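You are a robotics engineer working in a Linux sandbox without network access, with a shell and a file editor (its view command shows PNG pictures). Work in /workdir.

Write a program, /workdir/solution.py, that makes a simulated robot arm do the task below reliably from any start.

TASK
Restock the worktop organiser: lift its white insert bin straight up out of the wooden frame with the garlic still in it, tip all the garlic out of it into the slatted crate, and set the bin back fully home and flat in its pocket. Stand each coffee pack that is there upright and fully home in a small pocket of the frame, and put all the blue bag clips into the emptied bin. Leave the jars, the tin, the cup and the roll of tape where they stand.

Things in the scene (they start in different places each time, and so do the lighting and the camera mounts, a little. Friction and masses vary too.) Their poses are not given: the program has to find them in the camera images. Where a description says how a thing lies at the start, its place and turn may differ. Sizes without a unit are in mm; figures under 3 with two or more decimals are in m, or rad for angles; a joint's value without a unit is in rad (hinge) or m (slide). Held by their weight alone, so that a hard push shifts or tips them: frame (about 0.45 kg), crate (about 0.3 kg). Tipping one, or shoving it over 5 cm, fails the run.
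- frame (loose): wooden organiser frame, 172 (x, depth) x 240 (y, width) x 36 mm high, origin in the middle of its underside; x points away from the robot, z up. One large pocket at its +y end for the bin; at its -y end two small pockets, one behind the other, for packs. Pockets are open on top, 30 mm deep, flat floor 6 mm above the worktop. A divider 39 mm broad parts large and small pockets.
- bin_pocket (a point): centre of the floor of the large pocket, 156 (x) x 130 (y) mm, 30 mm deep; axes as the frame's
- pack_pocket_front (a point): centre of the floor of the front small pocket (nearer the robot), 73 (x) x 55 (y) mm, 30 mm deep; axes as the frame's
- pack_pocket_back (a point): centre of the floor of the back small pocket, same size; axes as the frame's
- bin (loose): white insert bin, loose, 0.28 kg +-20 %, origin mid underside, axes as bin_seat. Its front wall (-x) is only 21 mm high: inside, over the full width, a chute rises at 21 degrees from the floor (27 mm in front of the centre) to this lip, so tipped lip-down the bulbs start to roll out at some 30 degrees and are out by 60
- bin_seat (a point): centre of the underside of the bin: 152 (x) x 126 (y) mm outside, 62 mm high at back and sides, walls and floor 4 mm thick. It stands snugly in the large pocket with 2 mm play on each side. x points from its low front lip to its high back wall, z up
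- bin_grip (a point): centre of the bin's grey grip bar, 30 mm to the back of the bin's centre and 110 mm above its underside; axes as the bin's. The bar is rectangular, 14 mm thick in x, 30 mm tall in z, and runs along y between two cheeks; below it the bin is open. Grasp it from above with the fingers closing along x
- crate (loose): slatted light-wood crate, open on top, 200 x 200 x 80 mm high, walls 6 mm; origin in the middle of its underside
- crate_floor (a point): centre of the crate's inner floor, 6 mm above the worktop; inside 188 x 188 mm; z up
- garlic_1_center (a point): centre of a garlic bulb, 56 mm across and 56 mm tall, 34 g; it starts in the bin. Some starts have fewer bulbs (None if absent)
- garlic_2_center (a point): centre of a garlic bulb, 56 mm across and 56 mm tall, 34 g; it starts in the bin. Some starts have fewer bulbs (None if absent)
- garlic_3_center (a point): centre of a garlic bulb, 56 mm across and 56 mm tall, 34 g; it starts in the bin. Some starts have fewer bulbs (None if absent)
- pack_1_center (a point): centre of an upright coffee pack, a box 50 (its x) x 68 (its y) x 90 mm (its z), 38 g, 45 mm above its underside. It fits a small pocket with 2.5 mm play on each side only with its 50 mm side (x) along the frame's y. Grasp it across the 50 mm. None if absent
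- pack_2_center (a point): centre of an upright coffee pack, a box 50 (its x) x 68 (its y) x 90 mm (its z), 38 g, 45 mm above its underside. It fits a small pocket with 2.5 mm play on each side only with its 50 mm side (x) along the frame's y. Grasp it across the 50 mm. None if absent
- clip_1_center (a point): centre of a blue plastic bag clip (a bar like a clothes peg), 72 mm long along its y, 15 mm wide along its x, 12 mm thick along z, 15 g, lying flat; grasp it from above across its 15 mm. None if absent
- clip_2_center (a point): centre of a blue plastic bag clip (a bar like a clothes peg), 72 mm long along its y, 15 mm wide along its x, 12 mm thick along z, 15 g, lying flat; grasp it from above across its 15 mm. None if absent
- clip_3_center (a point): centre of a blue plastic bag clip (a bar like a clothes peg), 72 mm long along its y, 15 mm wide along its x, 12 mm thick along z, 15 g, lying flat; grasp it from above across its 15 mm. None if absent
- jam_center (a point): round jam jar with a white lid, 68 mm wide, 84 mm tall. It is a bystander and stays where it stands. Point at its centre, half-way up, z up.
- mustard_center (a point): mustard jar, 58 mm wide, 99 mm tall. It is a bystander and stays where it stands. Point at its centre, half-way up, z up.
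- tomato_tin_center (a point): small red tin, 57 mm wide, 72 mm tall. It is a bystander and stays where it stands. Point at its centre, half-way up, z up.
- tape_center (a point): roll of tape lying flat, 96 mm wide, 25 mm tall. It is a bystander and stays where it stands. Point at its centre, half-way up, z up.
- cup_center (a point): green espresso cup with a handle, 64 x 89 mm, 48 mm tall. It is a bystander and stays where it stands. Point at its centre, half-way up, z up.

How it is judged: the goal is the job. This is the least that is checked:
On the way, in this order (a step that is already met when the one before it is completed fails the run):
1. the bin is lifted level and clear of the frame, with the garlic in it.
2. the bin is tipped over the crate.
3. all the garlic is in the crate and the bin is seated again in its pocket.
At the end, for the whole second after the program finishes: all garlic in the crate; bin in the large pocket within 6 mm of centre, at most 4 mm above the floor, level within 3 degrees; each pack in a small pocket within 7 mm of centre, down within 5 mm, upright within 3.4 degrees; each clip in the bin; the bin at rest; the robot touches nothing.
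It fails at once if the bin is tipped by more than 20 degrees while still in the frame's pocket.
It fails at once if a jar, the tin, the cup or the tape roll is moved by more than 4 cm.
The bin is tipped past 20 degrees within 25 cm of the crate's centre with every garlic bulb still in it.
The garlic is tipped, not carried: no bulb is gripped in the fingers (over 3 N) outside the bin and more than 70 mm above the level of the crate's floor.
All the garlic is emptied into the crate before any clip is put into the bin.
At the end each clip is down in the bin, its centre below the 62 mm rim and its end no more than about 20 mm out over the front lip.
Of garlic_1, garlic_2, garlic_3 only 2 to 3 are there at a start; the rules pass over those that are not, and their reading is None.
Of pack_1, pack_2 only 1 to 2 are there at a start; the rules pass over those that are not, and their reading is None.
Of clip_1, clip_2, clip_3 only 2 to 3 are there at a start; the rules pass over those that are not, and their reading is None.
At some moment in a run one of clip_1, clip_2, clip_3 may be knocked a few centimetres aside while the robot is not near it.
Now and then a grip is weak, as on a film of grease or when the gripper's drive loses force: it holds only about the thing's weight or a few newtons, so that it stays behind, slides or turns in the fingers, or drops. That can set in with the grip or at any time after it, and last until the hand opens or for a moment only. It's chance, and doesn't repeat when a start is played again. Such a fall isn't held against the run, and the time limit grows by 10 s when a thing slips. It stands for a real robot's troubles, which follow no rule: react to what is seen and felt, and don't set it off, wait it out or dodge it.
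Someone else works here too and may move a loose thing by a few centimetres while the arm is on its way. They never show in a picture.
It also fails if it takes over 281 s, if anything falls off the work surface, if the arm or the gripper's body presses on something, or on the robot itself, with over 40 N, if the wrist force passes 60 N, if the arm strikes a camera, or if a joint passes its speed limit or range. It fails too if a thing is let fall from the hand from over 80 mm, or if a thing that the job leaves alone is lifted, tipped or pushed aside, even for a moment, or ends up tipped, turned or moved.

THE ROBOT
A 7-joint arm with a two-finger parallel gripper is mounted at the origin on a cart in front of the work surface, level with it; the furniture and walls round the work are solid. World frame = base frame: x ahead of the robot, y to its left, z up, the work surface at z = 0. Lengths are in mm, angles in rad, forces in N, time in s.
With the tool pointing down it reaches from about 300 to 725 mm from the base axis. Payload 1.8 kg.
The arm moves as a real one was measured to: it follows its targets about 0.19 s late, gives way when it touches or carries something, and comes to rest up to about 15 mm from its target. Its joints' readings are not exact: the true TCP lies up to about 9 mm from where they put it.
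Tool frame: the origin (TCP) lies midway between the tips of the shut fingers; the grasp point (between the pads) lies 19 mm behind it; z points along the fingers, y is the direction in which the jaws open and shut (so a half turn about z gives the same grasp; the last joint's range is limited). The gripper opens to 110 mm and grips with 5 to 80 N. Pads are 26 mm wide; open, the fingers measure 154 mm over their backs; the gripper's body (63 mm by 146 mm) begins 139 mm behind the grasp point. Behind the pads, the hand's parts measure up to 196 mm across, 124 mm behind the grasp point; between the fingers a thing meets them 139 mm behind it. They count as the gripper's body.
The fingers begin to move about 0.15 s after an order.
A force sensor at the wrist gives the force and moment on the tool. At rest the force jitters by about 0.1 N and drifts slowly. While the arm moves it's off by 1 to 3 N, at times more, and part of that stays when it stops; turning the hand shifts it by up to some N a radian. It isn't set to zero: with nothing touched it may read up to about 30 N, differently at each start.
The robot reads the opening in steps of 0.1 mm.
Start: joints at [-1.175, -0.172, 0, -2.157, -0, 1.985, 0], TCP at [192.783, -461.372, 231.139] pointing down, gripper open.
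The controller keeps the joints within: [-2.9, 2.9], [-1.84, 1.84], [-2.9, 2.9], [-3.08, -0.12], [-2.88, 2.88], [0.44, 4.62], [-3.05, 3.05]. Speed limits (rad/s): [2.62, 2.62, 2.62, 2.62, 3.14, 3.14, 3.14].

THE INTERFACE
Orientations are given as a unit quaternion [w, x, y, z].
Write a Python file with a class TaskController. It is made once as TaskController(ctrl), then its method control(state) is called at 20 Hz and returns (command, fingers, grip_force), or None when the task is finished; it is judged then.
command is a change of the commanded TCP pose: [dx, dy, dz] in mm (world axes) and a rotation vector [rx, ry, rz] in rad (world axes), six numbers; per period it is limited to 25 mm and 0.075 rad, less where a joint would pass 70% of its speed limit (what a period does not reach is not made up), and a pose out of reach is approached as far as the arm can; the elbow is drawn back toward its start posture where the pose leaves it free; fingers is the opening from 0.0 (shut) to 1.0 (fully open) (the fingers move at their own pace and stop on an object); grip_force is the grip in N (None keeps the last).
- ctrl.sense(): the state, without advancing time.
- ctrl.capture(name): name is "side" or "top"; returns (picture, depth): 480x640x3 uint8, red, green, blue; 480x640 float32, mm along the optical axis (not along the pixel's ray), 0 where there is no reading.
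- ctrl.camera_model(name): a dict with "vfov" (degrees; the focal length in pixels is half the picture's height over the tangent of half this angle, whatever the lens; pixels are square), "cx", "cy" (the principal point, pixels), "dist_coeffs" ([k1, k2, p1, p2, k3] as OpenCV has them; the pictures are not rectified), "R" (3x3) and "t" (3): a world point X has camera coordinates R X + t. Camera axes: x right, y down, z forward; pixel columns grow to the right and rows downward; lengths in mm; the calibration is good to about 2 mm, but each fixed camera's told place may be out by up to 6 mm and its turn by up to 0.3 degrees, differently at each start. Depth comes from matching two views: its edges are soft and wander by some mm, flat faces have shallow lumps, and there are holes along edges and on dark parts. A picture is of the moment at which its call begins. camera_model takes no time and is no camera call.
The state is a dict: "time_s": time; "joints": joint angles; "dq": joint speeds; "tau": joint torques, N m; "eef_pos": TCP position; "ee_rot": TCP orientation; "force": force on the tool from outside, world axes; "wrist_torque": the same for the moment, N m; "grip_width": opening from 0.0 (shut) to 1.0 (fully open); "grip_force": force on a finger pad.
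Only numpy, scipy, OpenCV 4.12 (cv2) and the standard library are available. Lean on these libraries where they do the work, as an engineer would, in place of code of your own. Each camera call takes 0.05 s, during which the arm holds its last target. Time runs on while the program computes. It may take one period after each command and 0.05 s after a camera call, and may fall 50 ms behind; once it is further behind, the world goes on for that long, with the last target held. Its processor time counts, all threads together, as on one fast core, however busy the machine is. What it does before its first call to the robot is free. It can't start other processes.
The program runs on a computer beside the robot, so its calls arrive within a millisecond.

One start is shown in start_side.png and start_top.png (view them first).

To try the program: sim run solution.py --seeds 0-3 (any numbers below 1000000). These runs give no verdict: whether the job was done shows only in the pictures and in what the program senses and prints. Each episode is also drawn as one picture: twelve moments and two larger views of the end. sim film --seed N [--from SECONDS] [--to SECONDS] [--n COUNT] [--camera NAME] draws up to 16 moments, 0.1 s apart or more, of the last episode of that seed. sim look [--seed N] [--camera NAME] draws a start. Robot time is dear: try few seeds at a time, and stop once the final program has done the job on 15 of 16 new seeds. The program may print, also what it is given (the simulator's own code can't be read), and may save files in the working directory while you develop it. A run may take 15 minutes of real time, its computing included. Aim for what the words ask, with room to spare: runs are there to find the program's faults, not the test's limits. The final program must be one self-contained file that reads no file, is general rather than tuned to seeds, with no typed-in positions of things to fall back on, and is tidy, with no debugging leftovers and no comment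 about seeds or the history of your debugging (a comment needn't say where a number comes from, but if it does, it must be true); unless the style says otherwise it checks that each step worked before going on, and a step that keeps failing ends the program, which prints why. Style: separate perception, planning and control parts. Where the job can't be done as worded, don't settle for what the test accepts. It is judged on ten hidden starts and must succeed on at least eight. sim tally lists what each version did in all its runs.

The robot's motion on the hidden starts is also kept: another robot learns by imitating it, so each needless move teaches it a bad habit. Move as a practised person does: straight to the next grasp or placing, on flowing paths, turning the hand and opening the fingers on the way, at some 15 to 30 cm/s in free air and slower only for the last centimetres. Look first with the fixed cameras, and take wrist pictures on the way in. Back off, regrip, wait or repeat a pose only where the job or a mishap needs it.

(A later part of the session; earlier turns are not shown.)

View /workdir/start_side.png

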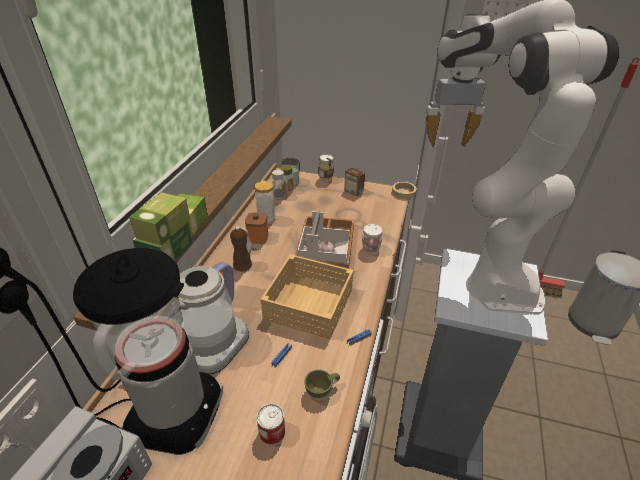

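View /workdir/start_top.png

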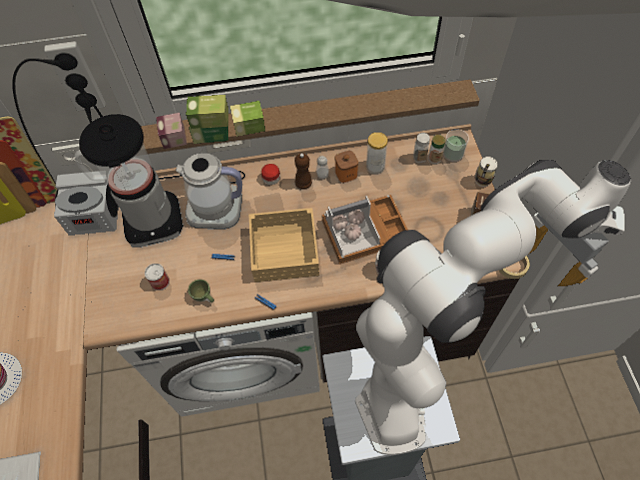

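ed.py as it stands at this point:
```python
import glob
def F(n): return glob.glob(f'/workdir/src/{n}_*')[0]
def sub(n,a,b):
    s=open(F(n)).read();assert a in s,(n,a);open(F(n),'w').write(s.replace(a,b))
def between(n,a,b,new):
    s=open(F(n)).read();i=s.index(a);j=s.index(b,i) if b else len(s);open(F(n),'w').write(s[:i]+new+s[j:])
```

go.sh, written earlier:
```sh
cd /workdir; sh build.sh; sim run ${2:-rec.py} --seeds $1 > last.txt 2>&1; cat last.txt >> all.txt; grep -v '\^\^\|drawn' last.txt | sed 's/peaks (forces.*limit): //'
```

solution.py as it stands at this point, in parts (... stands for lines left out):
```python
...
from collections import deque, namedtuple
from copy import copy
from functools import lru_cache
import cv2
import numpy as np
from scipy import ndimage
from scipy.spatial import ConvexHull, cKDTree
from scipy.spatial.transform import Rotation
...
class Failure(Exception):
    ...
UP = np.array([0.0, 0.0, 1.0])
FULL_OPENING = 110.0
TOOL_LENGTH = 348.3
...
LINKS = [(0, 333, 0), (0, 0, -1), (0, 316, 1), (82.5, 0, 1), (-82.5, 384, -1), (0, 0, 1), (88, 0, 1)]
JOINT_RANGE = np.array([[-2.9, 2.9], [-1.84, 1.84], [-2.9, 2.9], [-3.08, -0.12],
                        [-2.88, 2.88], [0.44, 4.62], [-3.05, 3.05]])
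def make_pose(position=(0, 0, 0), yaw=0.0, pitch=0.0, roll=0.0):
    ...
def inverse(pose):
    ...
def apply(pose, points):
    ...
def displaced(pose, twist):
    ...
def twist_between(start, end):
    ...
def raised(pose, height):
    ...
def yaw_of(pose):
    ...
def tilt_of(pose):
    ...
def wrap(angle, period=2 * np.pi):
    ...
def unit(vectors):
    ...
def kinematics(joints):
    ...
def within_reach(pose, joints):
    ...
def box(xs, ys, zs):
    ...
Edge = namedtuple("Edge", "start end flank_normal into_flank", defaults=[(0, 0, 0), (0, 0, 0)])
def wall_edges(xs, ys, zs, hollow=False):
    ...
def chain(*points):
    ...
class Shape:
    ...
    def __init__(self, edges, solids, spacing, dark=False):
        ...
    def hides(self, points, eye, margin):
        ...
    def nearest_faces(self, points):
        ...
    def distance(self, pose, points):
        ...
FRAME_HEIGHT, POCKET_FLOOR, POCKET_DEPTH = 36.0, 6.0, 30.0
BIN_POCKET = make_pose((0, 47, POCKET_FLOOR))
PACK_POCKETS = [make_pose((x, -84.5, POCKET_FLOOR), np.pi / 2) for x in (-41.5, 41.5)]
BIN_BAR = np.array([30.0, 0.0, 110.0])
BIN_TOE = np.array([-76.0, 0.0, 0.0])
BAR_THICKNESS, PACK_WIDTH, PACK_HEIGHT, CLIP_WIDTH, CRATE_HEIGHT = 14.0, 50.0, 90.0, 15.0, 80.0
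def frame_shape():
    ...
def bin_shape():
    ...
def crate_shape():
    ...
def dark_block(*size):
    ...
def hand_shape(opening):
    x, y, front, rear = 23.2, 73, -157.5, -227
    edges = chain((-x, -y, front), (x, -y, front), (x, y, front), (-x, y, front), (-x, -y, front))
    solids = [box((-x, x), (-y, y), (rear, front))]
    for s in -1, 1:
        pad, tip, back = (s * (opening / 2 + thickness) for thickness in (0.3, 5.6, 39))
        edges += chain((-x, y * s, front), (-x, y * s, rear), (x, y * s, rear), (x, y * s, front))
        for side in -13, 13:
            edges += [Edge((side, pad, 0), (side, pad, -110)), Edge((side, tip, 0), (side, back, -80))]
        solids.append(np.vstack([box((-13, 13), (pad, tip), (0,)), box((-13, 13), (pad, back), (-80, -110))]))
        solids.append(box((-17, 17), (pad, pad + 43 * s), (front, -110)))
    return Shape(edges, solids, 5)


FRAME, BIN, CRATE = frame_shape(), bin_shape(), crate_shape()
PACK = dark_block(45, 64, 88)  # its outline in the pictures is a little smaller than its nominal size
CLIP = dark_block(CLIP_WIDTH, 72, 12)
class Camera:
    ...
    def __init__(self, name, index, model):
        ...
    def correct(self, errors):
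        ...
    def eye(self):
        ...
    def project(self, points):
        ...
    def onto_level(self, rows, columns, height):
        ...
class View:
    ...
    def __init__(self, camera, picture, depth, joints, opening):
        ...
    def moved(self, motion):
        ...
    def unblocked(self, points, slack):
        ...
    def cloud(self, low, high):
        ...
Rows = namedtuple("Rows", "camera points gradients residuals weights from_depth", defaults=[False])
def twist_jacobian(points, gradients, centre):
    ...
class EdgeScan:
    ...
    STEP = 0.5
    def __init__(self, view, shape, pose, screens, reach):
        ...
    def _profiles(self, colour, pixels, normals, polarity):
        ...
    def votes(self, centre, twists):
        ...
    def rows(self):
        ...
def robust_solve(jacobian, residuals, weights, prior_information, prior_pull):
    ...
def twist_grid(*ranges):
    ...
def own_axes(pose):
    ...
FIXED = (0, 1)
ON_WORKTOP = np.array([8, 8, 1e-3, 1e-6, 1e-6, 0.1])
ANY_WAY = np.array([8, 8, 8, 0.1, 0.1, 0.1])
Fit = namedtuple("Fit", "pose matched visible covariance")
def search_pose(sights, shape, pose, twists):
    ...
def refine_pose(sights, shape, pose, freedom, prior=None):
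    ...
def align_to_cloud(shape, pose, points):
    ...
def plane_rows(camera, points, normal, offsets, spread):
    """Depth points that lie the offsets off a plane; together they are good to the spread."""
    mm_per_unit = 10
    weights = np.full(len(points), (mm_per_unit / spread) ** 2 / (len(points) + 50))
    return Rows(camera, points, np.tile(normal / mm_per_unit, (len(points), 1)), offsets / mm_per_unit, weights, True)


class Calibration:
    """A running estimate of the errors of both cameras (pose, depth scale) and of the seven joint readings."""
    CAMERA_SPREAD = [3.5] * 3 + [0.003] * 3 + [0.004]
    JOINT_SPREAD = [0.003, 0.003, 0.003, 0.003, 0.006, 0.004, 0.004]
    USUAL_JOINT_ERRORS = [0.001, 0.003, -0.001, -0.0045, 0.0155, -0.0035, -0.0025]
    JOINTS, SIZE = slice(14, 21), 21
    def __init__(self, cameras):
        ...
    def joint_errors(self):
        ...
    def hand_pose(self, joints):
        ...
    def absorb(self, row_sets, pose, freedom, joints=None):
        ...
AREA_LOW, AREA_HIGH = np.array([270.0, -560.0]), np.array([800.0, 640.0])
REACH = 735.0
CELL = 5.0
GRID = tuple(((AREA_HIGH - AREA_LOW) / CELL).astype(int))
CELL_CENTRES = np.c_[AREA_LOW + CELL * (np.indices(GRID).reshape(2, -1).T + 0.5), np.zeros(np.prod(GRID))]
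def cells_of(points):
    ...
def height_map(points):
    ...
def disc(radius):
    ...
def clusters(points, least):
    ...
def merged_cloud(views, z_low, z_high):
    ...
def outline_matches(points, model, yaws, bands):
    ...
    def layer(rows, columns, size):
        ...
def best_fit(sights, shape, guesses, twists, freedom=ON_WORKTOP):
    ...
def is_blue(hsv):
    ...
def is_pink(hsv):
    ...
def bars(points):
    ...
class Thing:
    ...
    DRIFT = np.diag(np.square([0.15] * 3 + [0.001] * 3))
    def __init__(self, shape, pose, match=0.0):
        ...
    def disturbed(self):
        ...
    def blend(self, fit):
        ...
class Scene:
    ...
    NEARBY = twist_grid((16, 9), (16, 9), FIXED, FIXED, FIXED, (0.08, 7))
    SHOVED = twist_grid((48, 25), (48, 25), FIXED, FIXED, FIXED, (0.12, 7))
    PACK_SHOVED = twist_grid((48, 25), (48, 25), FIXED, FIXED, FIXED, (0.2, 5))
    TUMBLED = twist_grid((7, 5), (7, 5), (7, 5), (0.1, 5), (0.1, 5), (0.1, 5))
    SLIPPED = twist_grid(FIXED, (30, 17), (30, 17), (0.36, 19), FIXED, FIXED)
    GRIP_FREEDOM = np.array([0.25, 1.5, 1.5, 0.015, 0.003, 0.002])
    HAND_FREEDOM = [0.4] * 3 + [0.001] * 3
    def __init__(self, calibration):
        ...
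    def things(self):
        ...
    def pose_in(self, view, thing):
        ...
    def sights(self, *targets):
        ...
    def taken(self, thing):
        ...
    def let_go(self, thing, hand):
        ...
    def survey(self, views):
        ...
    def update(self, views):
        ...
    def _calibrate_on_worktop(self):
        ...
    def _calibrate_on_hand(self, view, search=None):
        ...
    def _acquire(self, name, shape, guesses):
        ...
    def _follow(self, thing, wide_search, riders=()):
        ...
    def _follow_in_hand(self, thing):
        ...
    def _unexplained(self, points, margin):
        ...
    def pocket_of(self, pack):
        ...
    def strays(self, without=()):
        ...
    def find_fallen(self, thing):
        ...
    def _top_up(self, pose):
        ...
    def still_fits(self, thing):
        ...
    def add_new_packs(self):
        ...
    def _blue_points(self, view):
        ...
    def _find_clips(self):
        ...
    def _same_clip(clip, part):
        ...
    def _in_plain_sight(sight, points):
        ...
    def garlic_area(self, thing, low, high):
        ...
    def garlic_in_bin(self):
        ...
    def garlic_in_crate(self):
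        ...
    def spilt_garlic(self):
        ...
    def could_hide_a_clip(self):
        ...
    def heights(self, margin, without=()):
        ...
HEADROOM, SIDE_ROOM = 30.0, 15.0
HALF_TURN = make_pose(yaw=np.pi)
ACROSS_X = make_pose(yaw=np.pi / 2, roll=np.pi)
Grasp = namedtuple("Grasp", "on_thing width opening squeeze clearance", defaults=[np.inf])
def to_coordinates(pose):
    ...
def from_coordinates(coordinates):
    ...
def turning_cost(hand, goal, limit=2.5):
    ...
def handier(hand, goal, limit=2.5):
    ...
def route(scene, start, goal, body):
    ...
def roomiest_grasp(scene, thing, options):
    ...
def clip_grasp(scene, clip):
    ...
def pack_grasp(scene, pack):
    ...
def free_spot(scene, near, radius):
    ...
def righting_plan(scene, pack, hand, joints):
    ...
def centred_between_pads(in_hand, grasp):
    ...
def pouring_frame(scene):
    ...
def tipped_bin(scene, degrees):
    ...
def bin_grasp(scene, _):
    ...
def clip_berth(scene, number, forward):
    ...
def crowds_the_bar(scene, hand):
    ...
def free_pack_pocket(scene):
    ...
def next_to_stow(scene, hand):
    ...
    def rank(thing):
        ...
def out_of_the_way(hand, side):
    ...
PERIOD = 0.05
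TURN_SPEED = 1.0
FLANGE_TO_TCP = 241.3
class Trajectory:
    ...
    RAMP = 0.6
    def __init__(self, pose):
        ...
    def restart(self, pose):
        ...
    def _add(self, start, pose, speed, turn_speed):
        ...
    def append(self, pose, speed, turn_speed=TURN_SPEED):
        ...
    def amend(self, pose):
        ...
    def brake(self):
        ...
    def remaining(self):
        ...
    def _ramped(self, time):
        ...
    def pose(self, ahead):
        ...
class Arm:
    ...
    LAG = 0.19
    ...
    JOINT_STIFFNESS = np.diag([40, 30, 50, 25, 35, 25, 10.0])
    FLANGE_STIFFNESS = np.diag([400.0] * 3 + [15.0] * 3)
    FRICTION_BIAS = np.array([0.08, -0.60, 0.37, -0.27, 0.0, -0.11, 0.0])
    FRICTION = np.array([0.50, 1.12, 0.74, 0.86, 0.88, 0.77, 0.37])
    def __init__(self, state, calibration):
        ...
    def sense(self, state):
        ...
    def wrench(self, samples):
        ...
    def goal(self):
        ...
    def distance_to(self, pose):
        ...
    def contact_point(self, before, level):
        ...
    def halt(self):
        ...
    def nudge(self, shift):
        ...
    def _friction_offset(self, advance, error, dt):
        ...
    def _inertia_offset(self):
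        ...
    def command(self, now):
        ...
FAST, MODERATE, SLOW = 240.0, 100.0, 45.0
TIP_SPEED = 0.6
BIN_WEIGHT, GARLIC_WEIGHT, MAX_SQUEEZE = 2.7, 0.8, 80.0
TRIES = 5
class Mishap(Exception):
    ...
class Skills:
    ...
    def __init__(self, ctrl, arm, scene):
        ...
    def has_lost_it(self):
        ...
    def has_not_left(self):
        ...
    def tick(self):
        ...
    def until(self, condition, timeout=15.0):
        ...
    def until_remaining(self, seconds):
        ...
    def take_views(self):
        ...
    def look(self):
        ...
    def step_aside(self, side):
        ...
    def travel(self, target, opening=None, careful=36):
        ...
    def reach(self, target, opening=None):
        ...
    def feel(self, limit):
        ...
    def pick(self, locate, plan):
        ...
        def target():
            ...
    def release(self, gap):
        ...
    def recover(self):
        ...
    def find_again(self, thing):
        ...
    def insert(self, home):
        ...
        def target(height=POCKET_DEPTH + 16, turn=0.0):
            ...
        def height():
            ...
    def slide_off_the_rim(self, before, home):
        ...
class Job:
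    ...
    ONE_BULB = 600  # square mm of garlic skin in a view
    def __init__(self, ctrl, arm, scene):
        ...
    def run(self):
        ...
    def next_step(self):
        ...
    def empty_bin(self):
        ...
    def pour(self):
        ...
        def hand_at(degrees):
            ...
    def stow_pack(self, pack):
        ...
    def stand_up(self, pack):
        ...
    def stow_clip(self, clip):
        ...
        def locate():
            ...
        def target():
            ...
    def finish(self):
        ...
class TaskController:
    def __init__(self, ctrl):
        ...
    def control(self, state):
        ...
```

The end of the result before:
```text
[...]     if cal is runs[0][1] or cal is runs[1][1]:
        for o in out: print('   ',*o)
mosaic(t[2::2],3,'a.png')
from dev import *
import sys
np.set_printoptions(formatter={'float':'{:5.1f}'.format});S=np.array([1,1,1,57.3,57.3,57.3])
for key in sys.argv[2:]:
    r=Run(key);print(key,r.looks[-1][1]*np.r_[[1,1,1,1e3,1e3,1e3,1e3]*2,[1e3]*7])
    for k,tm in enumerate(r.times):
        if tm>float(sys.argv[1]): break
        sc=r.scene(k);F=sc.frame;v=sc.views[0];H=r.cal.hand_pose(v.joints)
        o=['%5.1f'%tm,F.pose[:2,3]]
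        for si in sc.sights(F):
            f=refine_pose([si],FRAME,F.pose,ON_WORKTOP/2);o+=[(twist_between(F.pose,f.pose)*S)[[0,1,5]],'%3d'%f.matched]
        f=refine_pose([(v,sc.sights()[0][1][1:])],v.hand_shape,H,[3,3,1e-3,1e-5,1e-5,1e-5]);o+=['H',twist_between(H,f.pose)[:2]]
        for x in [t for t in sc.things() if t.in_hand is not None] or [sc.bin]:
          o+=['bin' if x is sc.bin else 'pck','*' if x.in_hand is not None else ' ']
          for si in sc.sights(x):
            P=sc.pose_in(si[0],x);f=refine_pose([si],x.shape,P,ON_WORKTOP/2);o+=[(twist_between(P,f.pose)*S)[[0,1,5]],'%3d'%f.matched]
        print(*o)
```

```bash
cd /workdir && python - <<'E'
from ed import *
sub(2,"JOINT_SPREAD = [0.003, 0.003, 0.003, 0.003, 0.006, 0.004, 0.004]","JOINT_SPREAD = [0.0012] * 7")
sub(2,"USUAL_JOINT_ERRORS = [0.001, 0.003, -0.001, -0.0045, 0.0155, -0.0035, -0.0025]","USUAL_JOINT_ERRORS = [-0.0015, 0.0034, -0.001, -0.004, 0.0223, -0.005, -0.0127]  # fitted to pictures of the hand")
sub(1,"23.2, 73, -157.5, -227","23.2, 73, -160.5, -230")
sub(1,"for thickness in (0.3, 5.6, 39))","for thickness in (0.3, 4.4, 37.8))")
E
rm data/r*; sh go.sh 16-23
```

```text
seed 16: ran (51.44 s, 0.59 s of it while the program computed)
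  {'wrist_N': 8.01, 'joint_speed': 0.52}; upsets: ['crate was moved 20 mm at 3.4 s']
  printed:
      4.6 got bin w11.7 at [ 531.2 -136.    92.5] frame [ 498.4 -180.8] rel [-0.  46.9  6. ] m0.00
      14.1 put bin w11.7 at [ 531.1 -135.9   92.7] frame [ 498.6 -180.8] rel [-0.5 46.9  6.3] m0.00
      17.6 got pack w47.8 at [ 348.6 -287.9   58.7] frame [ 498.7 -180.5] rel [-142.9 -116.9   45. ] m0.81
      21.1 put pack w47.8 at [ 451.1 -261.3   64.7] frame [ 498.8 -180.5] rel [-41.2 -83.6  50.7] m0.81
      24.8 got pack w47.8 at [ 518.4 -424.1   59.7] frame [ 498.6 -180.4] rel [  34.1 -242.7   45. ] m0.89
      29.3 put pack w47.8 at [ 533.9 -267.4   65.1] frame [ 498.5 -180.4] rel [ 40.9 -84.7  50.3] m0.89
      34.1 got clip w12.7 at [407.6 267.4   1.5] frame [ 498.5 -180.3] rel [-119.3  441.1    6. ] m1.00
      38.7 put clip w12.7 at [ 475.2 -148.5   24.7] frame [ 498.4 -180.4] rel [-25.6  30.4  29.2] m1.00
      43.5 got clip w12.7 at [553.  328.6   2.7] frame [ 498.4 -180.3] rel [ 23.1 510.7   6. ] m1.00
      48.2 put clip w12.7 at [ 476.1 -114.8   26.1] frame [ 498.5 -180.3] rel [-25.8  64.   29.3] m1.00
    Done: 2 pack(s) and 2 clips put away
    key 15898
seed 17: ran (52.98 s, 0.58 s of it while the program computed)
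  {'wrist_N': 7.67, 'joint_speed': 0.51}; upsets: ['clip_2 knocked at 41.6 s']
  printed:
      5.8 got bin w11.7 at [628.7 175.7  92.7] frame [595.8 128.6] rel [ 0.1 47.   6. ] m0.00
    Mishap at 6.2 s: the grip gave way
      6.8 put bin w10.6 at [629.2 175.5  96.4] frame [595.8 128.6] rel [ 1.  46.4  9.6] m0.00
      7.3 got bin w11.1 at [628.7 175.2  92.1] frame [595.8 128.6] rel [ 1.  46.4  9.6] m0.00
      16.3 put bin w11.1 at [629.7 175.8  92.4] frame [596.7 127.8] rel [ 0.2 47.7  6.9] m0.00
      19.9 got pack w47.8 at [382.4 228.9  58.8] frame [596.7 127.8] rel [-218.8   90.4   45. ] m0.86
      23.4 put pack w47.8 at [551.3  45.6  64.7] frame [596.7 127.7] rel [-41.5 -84.3  51.5] m0.86
      27.1 got clip w12.1 at [454.9 366.9   2.3] frame [596.5 127.5] rel [-154.5  232.6    6. ] m1.00
      31.3 put clip w12.1 at [571.9 159.5  25.6] frame [596.5 127.5] rel [-25.7  30.7  29.3] m1.00
      35.4 got clip w12.0 at [479.8 506.7   3.1] frame [596.6 127.6] rel [-134.7  372.6    6. ] m1.00
      39.7 put clip w12.0 at [573.  193.4  26.3] frame [596.6 127.7] rel [-25.9  64.4  29.2] m1.00
      44.6 got clip w12.0 at [ 329.6 -287.7    2.4] frame [596.6 127.8] rel [-245.9 -427.7    6. ] m0.97
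      49.7 put clip w12.0 at [575.2 175.1  26.1] frame [596.6 127.8] rel [-24.7  46.1  29.7] m0.97
    Done: 1 pack(s) and 3 clips put away
    key 17951
seed 18: ran (53.98 s, 0.68 s of it while the program computed)
  {'wrist_N': 7.35, 'joint_speed': 0.51}; upsets: ['crate was moved 35 mm at 6.7 s', 'clip_2 knocked at 8.0 s']
  printed:
      4.7 got bin w11.7 at [ 559.8 -127.3   92.4] frame [ 522.2 -167.9] rel [ 0.3 47.1  6. ] m0.00
      14.1 put bin w11.7 at [ 559.5 -127.1   92.3] frame [ 522.7 -167.6] rel [-0.6 47.1  5.9] m0.00
      18.4 got pack w47.8 at [401.2 253.1  58.4] frame [ 522.5 -168. ] rel [-187.6  395.5   45. ] m0.81
      23.0 put pack w47.8 at [ 466.7 -244.    64.2] frame [ 522.7 -167.7] rel [-41.4 -84.3  48.5] m0.81
      26.7 got clip w12.6 at [ 560.4 -451.4    2.6] frame [ 522.9 -167.6] rel [  72.2 -269.6    6. ] m1.00
      31.1 put clip w12.6 at [ 514.  -135.9   25.7] frame [ 523.  -167.7] rel [-26.1  29.9  29.2] m1.00
      35.6 got clip w12.6 at [483.  289.5   2.3] frame [ 522.8 -168.2] rel [-114.5  444.2    6. ] m1.00
      40.1 put clip w12.6 at [ 508.7 -100.1   25.6] frame [ 522.8 -168.3] rel [-25.8  65.   29.4] m1.00
      45.2 got clip w12.6 at [465.7 478.6   2.5] frame [ 522.7 -168.5] rel [-173.9  622.5    6. ] m1.00
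      50.7 put clip w12.6 at [ 518.  -118.3   25.8] frame [ 522.8 -168.5] rel [-25.7  48.7  29.4] m1.00
    Done: 1 pack(s) and 3 clips put away
    key 17132
seed 19: ran (56.68 s, 0.68 s of it while the program computed)
  {'wrist_N': 7.13, 'joint_speed': 0.52}; upsets: ['clip_3 knocked at 12.7 s']
  printed:
      4.9 got bin w11.7 at [ 614.2 -168.6   92.8] frame [ 576.3 -211. ] rel [-0.  46.8  6. ] m0.00
      14.3 put bin w11.7 at [ 614.5 -167.6   92.7] frame [ 576.4 -213. ] rel [-0.5 46.6  5.9] m0.00
      18.3 got pack w47.8 at [ 404.6 -248.    59. ] frame [ 576.1 -213. ] rel [-163.   -63.1   45. ] m0.91
      22.0 put pack w47.8 at [ 521.4 -288.4   65.2] frame [ 576.1 -213.1] rel [-41.2 -83.4  51.1] m0.91
      26.9 got pack w47.8 at [356.1 293.7  58.5] frame [ 576.3 -213.4] rel [-301.2  462.3   45. ] m0.85
    DBG contact [1.3 0.3] [-1.7 -0.7  7.1] [ 601.3 -302.6   94.1]
    DBG contact [2.1 0.4] [-0.1  0.6  3.4] [ 602.  -302.8   94.4]
    DBG contact [2.3 0.5] [-0.4  0.7  3.3] [ 602.3 -303.3   94.4]
    DBG contact [2.6 0.7] [-0.8  0.3  3.3] [ 602.6 -303.7   94.3]
      35.4 put pack w47.8 at [ 601.1 -305.2   64.9] frame [ 576.3 -213.4] rel [ 42.4 -86.3  50. ] m0.85
      39.3 got clip w12.6 at [ 510.8 -424.1    3.1] frame [ 576.3 -213.4] rel [ -27.6 -218.     6. ] m0.85
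      43.7 put clip w12.6 at [ 555.3 -178.8   26.4] frame [ 576.3 -213.4] rel [-25.8  30.6  29.2] m0.85
      48.4 got clip w12.6 at [501.1 348.6   2.5] frame [ 576.2 -213.2] rel [-167.9  540.5    6. ] m1.00
      53.4 put clip w12.6 at [ 562.6 -144.3   26. ] frame [ 576.2 -213.3] rel [-25.6  65.8  29.5] m1.00
    Done: 2 pack(s) and 2 clips put away
    key 17284
seed 20: ran (56.83 s, 0.68 s of it while the program computed)
  {'wrist_N': 7.38, 'joint_speed': 0.55}; upsets: ['crate was moved 26 mm at 3.7 s']
  printed:
      4.9 got bin w11.7 at [ 570.1 -111.6   92.5] frame [ 540.5 -157.8] rel [-0.  46.9  6. ] m0.00
      14.3 put bin w11.7 at [ 570.5 -112.7   92.4] frame [ 540.6 -158.2] rel [ 0.3 46.   5.9] m0.00
      19.3 got pack w47.8 at [505.8 471.3  58.6] frame [ 540.5 -158.2] rel [-28.6 629.9  45. ] m0.84
      24.7 put pack w47.8 at [ 498.4 -242.    64.1] frame [ 540.7 -158. ] rel [-41.3 -83.6  49.3] m0.84
      30.2 got pack w47.8 at [385.8 453.1  59.5] frame [ 541.9 -158.4] rel [-157.8  609.4   45. ] m0.70
    DBG contact [0.6 0.5] [-1.6 -1.1  7. ] [ 587.2 -239.5   94.6]
    DBG contact [1.7 0.8] [-1.   0.7  3.9] [ 588.1 -238.9   95. ]
    DBG contact [1.4 0.6] [-2.   0.4  4.4] [ 588.2 -239.3   94.7]
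      38.1 put pack w47.8 at [ 587.9 -240.9   65. ] frame [ 541.1 -158. ] rel [ 44.8 -83.1  50.5] m0.70
      41.6 got clip w12.6 at [ 513.4 -342.4    2.9] frame [ 540.7 -157.6] rel [ -29.2 -184.7    6. ] m0.85
      45.6 put clip w12.6 at [ 514.4 -128.1   25.9] frame [ 540.7 -157.6] rel [-26.   29.7  29.1] m0.85
      49.4 got clip w12.6 at [ 362.7 -339.2    2.5] frame [ 540.8 -157.5] rel [-180.6 -180.5    6. ] m1.00
      53.6 put clip w12.6 at [515.4 -94.3  25.7] frame [ 540.8 -157.5] rel [-25.7  63.4  29.3] m1.00
    Done: 2 pack(s) and 2 clips put away
    key 16687
seed 21: ran (48.86 s, 0.51 s of it while the program computed)
  {'wrist_N': 7.89, 'joint_speed': 0.5}
  printed:
      5.8 got bin w11.7 at [558.3 229.5  92.8] frame [520.4 187.7] rel [-0.  46.9  6. ] m0.00
      14.8 put bin w11.7 at [558.2 229.6  93.1] frame [520.8 187. ] rel [-0.2 47.6  6.3] m0.00
      19.4 got pack w47.8 at [ 408.4 -231.4   58.9] frame [520.9 187. ] rel [ -42.7 -431.2   45. ] m0.90
      23.4 put pack w47.8 at [465.9 110.6  64.4] frame [520.9 186.9] rel [-41.8 -84.2  51. ] m0.90
      27.0 got clip w12.6 at [348.7 311.8   2.4] frame [520.9 186.8] rel [-190.7   94.8    6. ] m1.00
      30.7 put clip w12.6 at [501.1 220.1  25.6] frame [520.9 186.9] rel [-25.1  29.5  29.2] m1.00
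      34.3 got clip w12.7 at [513.1 412.2   2.7] frame [521.  186.8] rel [-44.6 220.8   6. ] m1.00
      38.0 put clip w12.7 at [505.9 253.8  25.8] frame [521.1 186.7] rel [-26.   63.7  29.1] m1.00
      41.6 got clip w12.7 at [422.8 437.5   2.5] frame [521.1 186.7] rel [-139.6  232.4    6. ] m1.00
      45.6 put clip w12.7 at [502.7 237.3  26.1] frame [521.1 186.7] rel [-25.9  46.9  29.6] m1.00
    Done: 1 pack(s) and 3 clips put away
    key 15116
seed 22: ran (51.74 s, 0.49 s of it while the program computed)
  {'wrist_N': 9.28, 'joint_speed': 0.54}
  printed:
      4.5 got bin w11.7 at [ 548.1 -147.4   92.5] frame [ 520.8 -195.4] rel [ 0. 47.  6.] m0.00
      13.7 put bin w11.7 at [ 548.1 -147.5   92.7] frame [ 521. -195.] rel [-0.4 46.6  6.2] m0.00
      17.9 got pack w47.8 at [424.7 233.7  59. ] frame [ 521.2 -195.1] rel [-70.8 433.5  45. ] m0.85
      22.7 put pack w47.8 at [ 484.7 -280.7   64.8] frame [ 521. -195.] rel [-41.2 -83.3  49.3] m0.85
      26.0 got clip w12.6 at [ 399.3 -370.4    3.1] frame [ 521.1 -195. ] rel [-132.3 -167.5    6. ] m1.00
      30.0 put clip w12.6 at [ 493.7 -166.6   26.4] frame [ 521.1 -195. ] rel [-25.9  30.   29.3] m1.00
      34.1 got clip w12.6 at [ 570.5 -407.9    3.2] frame [ 521.1 -195. ] rel [  36.  -217.7    6. ] m0.82
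      38.3 put clip w12.6 at [ 493.4 -131.6   26.3] frame [ 521. -195.] rel [-25.8  64.9  29.1] m0.82
      43.2 got clip w12.7 at [381.7 404.4   2.1] frame [ 521.1 -195. ] rel [-102.  606.    6.] m0.85
      48.5 put clip w12.7 at [ 492.  -148.3   25.1] frame [ 521. -195.] rel [-25.3  48.4  29. ] m0.85
    Done: 1 pack(s) and 3 clips put away
    key 15836
seed 23: ran (55.34 s, 0.64 s of it while the program computed)
  {'wrist_N': 7.56, 'joint_speed': 0.53}; upsets: ['crate was moved 27 mm at 2.2 s', 'clip_3 knocked at 36.6 s']
  printed:
      5.7 got bin w11.7 at [593.3 165.6  92.8] frame [555.6 123.3] rel [ 0.1 47.2  6. ] m0.00
    DBG contact [0.6 0.4] [-1.1 -0.9  5.4] [594.3 168.  121.7]
    DBG contact [0.  0.4] [0.5 0.1 2.5] [594.3 168.1 121.8]
    DBG contact [0.2 0.4] [-0.   0.7  2.4] [594.5 167.2 121.7]
    DBG contact [0.4 0.9] [-0.1  0.7  2.4] [594.6 166.7 121.7]
    DBG contact [0.2 1. ] [-0.1  0.7  2.4] [594.7 165.9 121.7]
      18.4 put bin w11.7 at [593.4 163.7  92.8] frame [556.1 124.7] rel [ 0.8 43.8  6.1] m0.00
      22.8 got pack w47.8 at [443.6 497.1  59.1] frame [556.  124.2] rel [-165.9  350.6   45. ] m0.80
      27.3 put pack w47.8 at [503.1  45.7  64.3] frame [556.  123.7] rel [-41.7 -85.   49.3] m0.80
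      30.8 got clip w12.7 at [389.  292.6   2.1] frame [556.1 123.4] rel [-191.2  142.5    6. ] m1.00
      34.6 put clip w12.7 at [535.8 156.4  25.4] frame [556.  123.1] rel [-25.5  29.9  29.3] m1.00
      38.0 got clip w12.7 at [436.8 378.7   2.3] frame [556.  123.1] rel [-156.6  235.7    6. ] m1.00
      41.9 put clip w12.7 at [540.9 189.6  25.8] frame [556.  122.9] rel [-25.6  63.8  29.6] m1.00
      46.9 got clip w12.7 at [ 453.2 -347.1    2. ] frame [556.  123.1] rel [ -30.1 -479.     6. ] m0.85
      52.0 put clip w12.7 at [538.  171.8  25.3] frame [556. 123.] rel [-25.   45.5  29.3] m0.85
    Done: 1 pack(s) and 3 clips put away
    key 14102
8 run
```

```bash
cd /workdir && cat ih.py; python ih.py 40 17284 16687 14102; python bias.py 20 14102
```

```text
from dev import *
import sys
np.set_printoptions(formatter={'float':'{:5.1f}'.format});S=np.array([1,1,1,57.3,57.3,57.3])
for key in sys.argv[2:]:
    r=Run(key);print(key);ih0=None;F0=None;T=np.array([l[0]['time_s'] for l in r.log])
    g=next(l for l in r.log if l[0]['grip_force']>30);G=kinematics(g[0]['joints'])[0]
    for tm,(n,err,th) in zip(r.times,r.looks):
        if tm>float(sys.argv[1]): break
        F=th[0][1];F0=F if F0 is None else F0;ih=th[1][2]
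        H=kinematics(g[0]['joints']+err[14:])[0]
        print('%5.1f'%tm,'F',(twist_between(F0,F)*S)[[0,1,5]],'%.2f'%th[0][3],'H',twist_between(G,H)*S,'bin@grasp-pocket',twist_between(F@BIN_POCKET,th[1][1] if ih is None else H@ih)*S,'%.2f'%th[1][3])
    z=[(kinematics(l[0]['joints'])[0]-G)[2,3] for l in r.log]
    for i in range(1,len(z)):
        if g[0]['time_s']<T[i]<float(sys.argv[1]) and (z[i]-31)*(z[i-1]-31)<0 and 5<r.log[i][0]['grip_width']*110<15: print('   rim pass %.1f'%T[i],twist_between(G,kinematics(r.log[i][0]['joints'])[0])*S,'servo',twist_between(r.log[i][1],r.log[i][3])*S)
17284
  0.1 F [  0.0   0.0   0.0] 0.68 H [ -3.6   5.5  -4.5   1.2   0.5  -0.1] bin@grasp-pocket [ -0.3  -0.3   0.0   0.0  -0.0   0.0] 0.00
  2.4 F [ -0.3  -1.0   0.2] 0.69 H [ -3.7   5.7  -4.6   1.2   0.5  -0.1] bin@grasp-pocket [ -0.1  -0.3   0.0   0.0  -0.0   0.0] 0.00
  3.2 F [ -0.4  -1.7   0.1] 0.67 H [ -4.0   5.8  -5.0   1.3   0.5  -0.1] bin@grasp-pocket [ -0.0  -0.2   0.0   0.0  -0.0   0.0] 0.00
  6.6 F [ -0.2  -3.5   0.1] 0.77 H [ -4.0   5.8  -5.0   1.3   0.5  -0.1] bin@grasp-pocket [ -0.6  -0.9  -0.0   0.5  -0.1  -0.0] 0.00
  7.5 F [ -0.3  -3.7   0.0] 0.74 H [ -4.2   5.6  -5.1   1.2   0.5  -0.1] bin@grasp-pocket [ -0.8  -1.0  -0.1   0.5  -0.1   0.1] 0.00
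  9.9 F [ -0.3  -3.7   0.0] 0.68 H [ -4.0   5.5  -5.1   1.2   0.5  -0.1] bin@grasp-pocket [ -0.6  -1.0  -0.1   0.5  -0.1   0.1] 0.00
 11.6 F [ -0.3  -3.8   0.0] 0.73 H [ -4.0   5.5  -5.1   1.2   0.5  -0.1] bin@grasp-pocket [ -0.6  -1.0  -0.1   0.5  -0.1   0.1] 0.00
 12.6 F [ -0.3  -3.7   0.0] 0.64 H [ -4.0   5.5  -5.1   1.2   0.5  -0.1] bin@grasp-pocket [ -0.6  -1.0  -0.2   0.5  -0.1   0.1] 0.00
 16.0 F [ -0.6  -3.8   0.2] 0.69 H [ -4.0   5.5  -5.1   1.2   0.5  -0.1] bin@grasp-pocket [  0.1   0.1  -0.0  -0.0   0.0   0.0] 0.00
 16.8 F [ -0.6  -3.8   0.3] 0.64 H [ -3.9   5.4  -5.1   1.2   0.5  -0.1] bin@grasp-pocket [  0.0   0.1  -0.0  -0.0   0.0   0.0] 0.00
 20.4 F [ -0.6  -3.9   0.3] 0.59 H [ -3.9   5.5  -5.1   1.2   0.5  -0.1] bin@grasp-pocket [  0.0   0.1  -0.0  -0.0   0.0   0.0] 0.00
 24.7 F [ -0.4  -4.1   0.3] 0.76 H [ -3.8   5.3  -4.9   1.2   0.5  -0.1] bin@grasp-pocket [ -0.1   0.1  -0.0  -0.0  -0.0   0.0] 0.00
 25.5 F [ -0.4  -4.1   0.2] 0.71 H [ -3.9   5.1  -4.9   1.2   0.5  -0.1] bin@grasp-pocket [ -0.1   0.1  -0.0  -0.0  -0.0   0.0] 0.00
 29.5 F [ -0.4  -4.1   0.3] 0.66 H [ -3.9   5.1  -4.9   1.2   0.5  -0.1] bin@grasp-pocket [ -0.0   0.1  -0.0  -0.0   0.0  -0.0] 0.00
 31.2 F [ -0.4  -4.1   0.3] 0.75 H [ -3.8   5.1  -4.8   1.2   0.5  -0.1] bin@grasp-pocket [  0.0   0.2  -0.0  -0.0   0.0   0.0] 0.00
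 37.0 F [ -0.4  -4.1   0.3] 0.68 H [ -3.8   5.2  -4.8   1.2   0.5  -0.1] bin@grasp-pocket [  0.0   0.1  -0.0  -0.0   0.0   0.0] 0.00
 37.8 F [ -0.3  -4.2   0.3] 0.68 H [ -3.8   5.2  -4.9   1.2   0.5  -0.1] bin@grasp-pocket [ -0.0   0.1  -0.0  -0.0  -0.0   0.0] 0.00
   rim pass 5.7 [  0.7  -0.5  32.9  -0.0  -0.0   0.0] servo [  1.5   1.0  -4.3   0.3  -0.1   0.1]
   rim pass 13.6 [  0.2   0.6  29.9  -0.7   0.3  -0.3] servo [ -0.2  -1.0   2.1  -0.2   0.2  -0.1]
16687
  0.1 F [  0.0   0.0   0.0] 0.68 H [ -4.1   4.5  -4.3   1.1   0.6  -0.2] bin@grasp-pocket [ -0.1  -0.1  -0.0   0.0  -0.0   0.0] 0.00
  2.4 F [  0.0   0.2   0.0] 0.72 H [ -4.0   4.6  -4.2   1.1   0.5  -0.2] bin@grasp-pocket [ -0.0  -0.1  -0.0   0.0  -0.0   0.0] 0.00
  3.2 F [  0.1   0.3  -0.0] 0.75 H [ -4.1   4.6  -4.3   1.1   0.6  -0.2] bin@grasp-pocket [ -0.0  -0.1  -0.0   0.0  -0.0   0.0] 0.00
  6.6 F [  0.4   0.6   0.0] 0.71 H [ -4.0   4.7  -4.3   1.1   0.6  -0.2] bin@grasp-pocket [ -0.3  -0.5   0.1  -0.1   0.1  -0.0] 0.00
  7.5 F [  0.2  -0.0   0.0] 0.69 H [ -4.0   4.6  -4.3   1.1   0.6  -0.2] bin@grasp-pocket [ -0.1  -0.0   0.1  -0.1   0.1  -0.0] 0.00
  9.9 F [  0.2  -0.1   0.1] 0.77 H [ -4.0   4.6  -4.3   1.1   0.5  -0.2] bin@grasp-pocket [  0.0   0.1   0.1  -0.1   0.1  -0.0] 0.00
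 11.6 F [  0.2  -0.2   0.1] 0.76 H [ -4.0   4.5  -4.3   1.1   0.5  -0.2] bin@grasp-pocket [  0.0   0.1   0.1  -0.1   0.1  -0.0] 0.00
 12.6 F [  0.2  -0.2   0.0] 0.64 H [ -4.0   4.5  -4.3   1.1   0.5  -0.2] bin@grasp-pocket [ -0.1   0.0   0.1  -0.1   0.1  -0.0] 0.00
 16.9 F [  0.4  -0.3  -0.1] 0.72 H [ -4.1   4.6  -4.4   1.1   0.6  -0.2] bin@grasp-pocket [ -0.1  -0.2   0.0   0.0  -0.0  -0.0] 0.00
 17.7 F [  0.1  -0.2   0.0] 0.64 H [ -4.1   4.5  -4.4   1.1   0.6  -0.2] bin@grasp-pocket [ -0.1  -0.3  -0.0   0.0  -0.0  -0.0] 0.00
 22.1 F [  0.2   0.0   0.1] 0.76 H [ -4.1   4.5  -4.4   1.1   0.6  -0.2] bin@grasp-pocket [ -0.0  -0.1   0.0   0.0   0.0   0.0] 0.00
 23.0 F [  0.3   0.0  -0.0] 0.75 H [ -4.1   4.5  -4.4   1.1   0.6  -0.2] bin@grasp-pocket [ -0.1  -0.3   0.0   0.0  -0.0  -0.0] 0.00
 27.7 F [  3.5  -3.3  -1.8] 0.50 H [ -4.1   4.5  -4.4   1.1   0.6  -0.2] bin@grasp-pocket [  0.0   0.4  -0.0  -0.0   0.0   0.0] 0.00
 28.5 F [  1.6  -0.3  -0.7] 0.66 H [ -4.2   4.5  -4.5   1.2   0.6  -0.2] bin@grasp-pocket [ -0.2  -0.3  -0.0   0.0  -0.0  -0.0] 0.00
 33.2 F [  1.0   0.0  -0.4] 0.74 H [ -4.1   4.5  -4.5   1.2   0.6  -0.2] bin@grasp-pocket [ -0.2  -0.3   0.0   0.0  -0.0   0.0] 0.00
 34.1 F [  0.8   0.1  -0.2] 0.76 H [ -4.1   4.5  -4.5   1.2   0.6  -0.2] bin@grasp-pocket [ -0.3  -0.3   0.0   0.0  -0.0  -0.0] 0.00
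 39.8 F [  0.3   0.4   0.1] 0.75 H [ -4.1   4.5  -4.4   1.1   0.6  -0.2] bin@grasp-pocket [ -0.2  -0.4   0.0   0.0  -0.0   0.0] 0.00
   rim pass 5.7 [  1.4   1.2  34.0   0.4  -0.2   0.0] servo [  1.9   0.4  -3.6   0.1  -0.1   0.1]
   rim pass 13.5 [ -0.0  -0.3  29.7  -0.1   0.1  -0.2] servo [  0.4   0.1   2.1  -0.1   0.2  -0.1]
14102
  0.1 F [  0.0   0.0   0.0] 0.70 H [ -5.5   1.8  -4.3   0.8   1.0  -0.2] bin@grasp-pocket [ -0.0  -0.1  -0.0   0.0  -0.0  -0.0] 0.00
  3.2 F [  0.1   0.3  -0.0] 0.65 H [ -5.7   1.9  -4.4   0.8   1.0  -0.2] bin@grasp-pocket [  0.1   0.2  -0.0  -0.0   0.0  -0.0] 0.00
  4.0 F [  0.1   0.7   0.0] 0.66 H [ -5.7   1.7  -4.4   0.8   1.0  -0.2] bin@grasp-pocket [  0.1   0.2  -0.0  -0.0   0.0  -0.0] 0.00
  7.3 F [  0.5   2.1   0.0] 0.57 H [ -5.7   1.8  -4.3   0.8   1.0  -0.2] bin@grasp-pocket [  0.3  -1.4   0.1  -0.1   0.1   0.1] 0.00
  8.2 F [  0.6   2.0   0.0] 0.66 H [ -5.7   1.8  -4.3   0.8   1.0  -0.2] bin@grasp-pocket [  0.2  -1.3   0.1  -0.1   0.1   0.1] 0.00
 10.7 F [  0.7   2.2   0.0] 0.55 H [ -5.7   1.8  -4.3   0.8   1.0  -0.2] bin@grasp-pocket [  0.1  -1.5   0.1  -0.1   0.1   0.1] 0.00
 12.2 F [  0.7   2.2   0.0] 0.52 H [ -5.7   1.8  -4.3   0.8   1.0  -0.2] bin@grasp-pocket [  0.1  -1.5   0.1  -0.1   0.1   0.1] 0.00
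 13.2 F [  0.6   2.1   0.0] 0.46 H [ -5.7   1.7  -4.3   0.8   1.0  -0.2] bin@grasp-pocket [  0.2  -1.5   0.1  -0.1   0.1   0.1] 0.00
 20.3 F [  0.4   1.3   0.1] 0.63 H [ -5.7   1.6  -4.3   0.8   1.0  -0.2] bin@grasp-pocket [  0.0  -0.2   0.0   0.0   0.0   0.0] 0.00
 21.1 F [  0.5   1.6   0.1] 0.62 H [ -5.7   1.6  -4.2   0.8   1.0  -0.2] bin@grasp-pocket [ -0.0   0.0  -0.0   0.0  -0.0  -0.0] 0.00
 24.7 F [  0.5   1.2   0.1] 0.66 H [ -5.6   1.7  -4.2   0.8   1.0  -0.2] bin@grasp-pocket [ -0.1  -0.2   0.0   0.0  -0.0   0.0] 0.00
 25.6 F [  0.5   1.1   0.1] 0.67 H [ -5.6   1.7  -4.2   0.8   1.0  -0.2] bin@grasp-pocket [ -0.0  -0.4   0.0   0.0  -0.0  -0.0] 0.00
 28.6 F [  0.4   0.7   0.2] 0.66 H [ -5.6   1.7  -4.2   0.8   1.0  -0.2] bin@grasp-pocket [  0.1  -0.1  -0.0   0.0  -0.0  -0.0] 0.00
 29.4 F [  0.5   0.8   0.1] 0.67 H [ -5.6   1.7  -4.2   0.7   1.0  -0.2] bin@grasp-pocket [ -0.0  -0.1   0.0   0.0  -0.0  -0.0] 0.00
 31.6 F [  0.5   0.9   0.1] 0.64 H [ -5.6   1.7  -4.2   0.7   1.0  -0.2] bin@grasp-pocket [ -0.0  -0.1   0.0   0.0  -0.0  -0.0] 0.00
 32.4 F [  0.4   0.5   0.1] 0.68 H [ -5.6   1.7  -4.2   0.7   1.0  -0.2] bin@grasp-pocket [ -0.0  -0.2  -0.0   0.0  -0.0  -0.0] 0.00
 35.9 F [  0.4   0.4   0.1] 0.68 H [ -5.6   1.7  -4.2   0.7   1.0  -0.2] bin@grasp-pocket [  0.0  -0.1  -0.0   0.0  -0.0   0.0] 0.00
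 36.7 F [  0.4   0.5   0.1] 0.74 H [ -5.6   1.7  -4.2   0.7   1.0  -0.2] bin@grasp-pocket [ -0.0  -0.0   0.0  -0.0  -0.0   0.0] 0.00
 38.9 F [  0.5   0.4   0.2] 0.76 H [ -5.5   1.7  -4.1   0.7   1.0  -0.2] bin@grasp-pocket [ -0.0  -0.1   0.0   0.0  -0.0   0.0] 0.00
 39.7 F [  0.4   0.3   0.1] 0.68 H [ -5.5   1.7  -4.1   0.7   1.0  -0.2] bin@grasp-pocket [  0.1  -0.1  -0.0   0.0   0.0  -0.0] 0.00
   rim pass 6.5 [  0.4   0.6  33.3   0.2  -0.1  -0.2] servo [  1.3   1.5  -3.9   0.2  -0.0   0.0]
   rim pass 14.1 [  0.0   2.1  29.7   0.0   0.1   0.0] servo [  0.0   0.0   6.0   0.0  -0.0   0.0]
   rim pass 32.1 [-110.4  38.8  31.4   1.8  -1.2 -85.9] servo [ -6.0   3.4  -4.0   0.0  -0.2   0.5]
   rim pass 33.2 [-56.0 -10.9  28.2   1.4  -1.2 -90.1] servo [  1.4  -1.6   2.8  -0.1  -0.0  -0.1]
   rim pass 39.5 [-81.5  78.0  35.2   1.9  -1.4 -98.3] servo [ -2.4   4.1  -5.2  -0.1  -0.1  -1.5]
14102 [  0.6   4.6   4.9  -0.1  -2.0  -3.6   1.9  -2.6   2.0   1.0   0.3  -0.5   4.4   0.4  -1.8   3.0  -1.1  -3.7  21.5  -5.2 -13.1]
  0.1 [555.5 122.6] [  0.0   1.1   0.1] 166 [  0.1   0.4  -0.0] 203 H [  0.1  -0.4] bin   [  0.1   1.0   0.3] 141 [ -0.1  -0.2  -0.6] 170
  3.2 [555.6 122.9] [  0.2   1.5   0.1] 159 [  0.1   0.5   0.1] 182 H [ -0.6   0.1] bin   [  0.4   1.0   0.3] 144 [  0.0  -0.0  -0.5] 171
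  4.0 [555.6 123.3] [  0.1   1.5   0.1] 160 [ -0.1   0.1   0.1] 154 H [ -0.2  -0.7] bin   [  0.2   1.2   0.3] 135 [ -0.1   0.0  -0.5] 160
  7.3 [556.0 124.6] [  0.3   0.4   0.1] 196 [ -0.2   0.2  -0.1] 134 H [ -0.4   0.9] bin * [ -0.9   1.1   0.0] 182 [ -0.4   0.5  -0.2] 152
  8.2 [556.2 124.6] [  0.3   0.8   0.0] 245 [ -0.1  -0.5  -0.1] 256 H [ -0.0  -2.2] bin * [  0.7   1.9   0.7] 177 [ -0.3   0.6  -0.0]  48
 10.7 [556.2 124.7] [  0.1   1.0   0.1] 222 [  0.5  -1.1   0.4]  63 H [  0.2  -0.4] bin * [  0.3   0.6  -0.1]  40 [  0.8   0.3  -0.3]  86
 12.2 [556.2 124.8] [  0.1   1.0   0.1] 197 [ -0.2  -0.8  -0.2] 105 H [  0.1  -0.2] bin * [  0.2   0.6   0.1] 174 [  0.9  -1.0  -0.4]  13
 13.2 [556.1 124.7] [ -0.1   1.2   0.1] 104 [ -0.6  -1.7  -0.3]  65 H [ -0.1  -0.3] bin * [ -0.5   1.4   0.2] 154 [ -0.5   1.2  -0.1] 160
```

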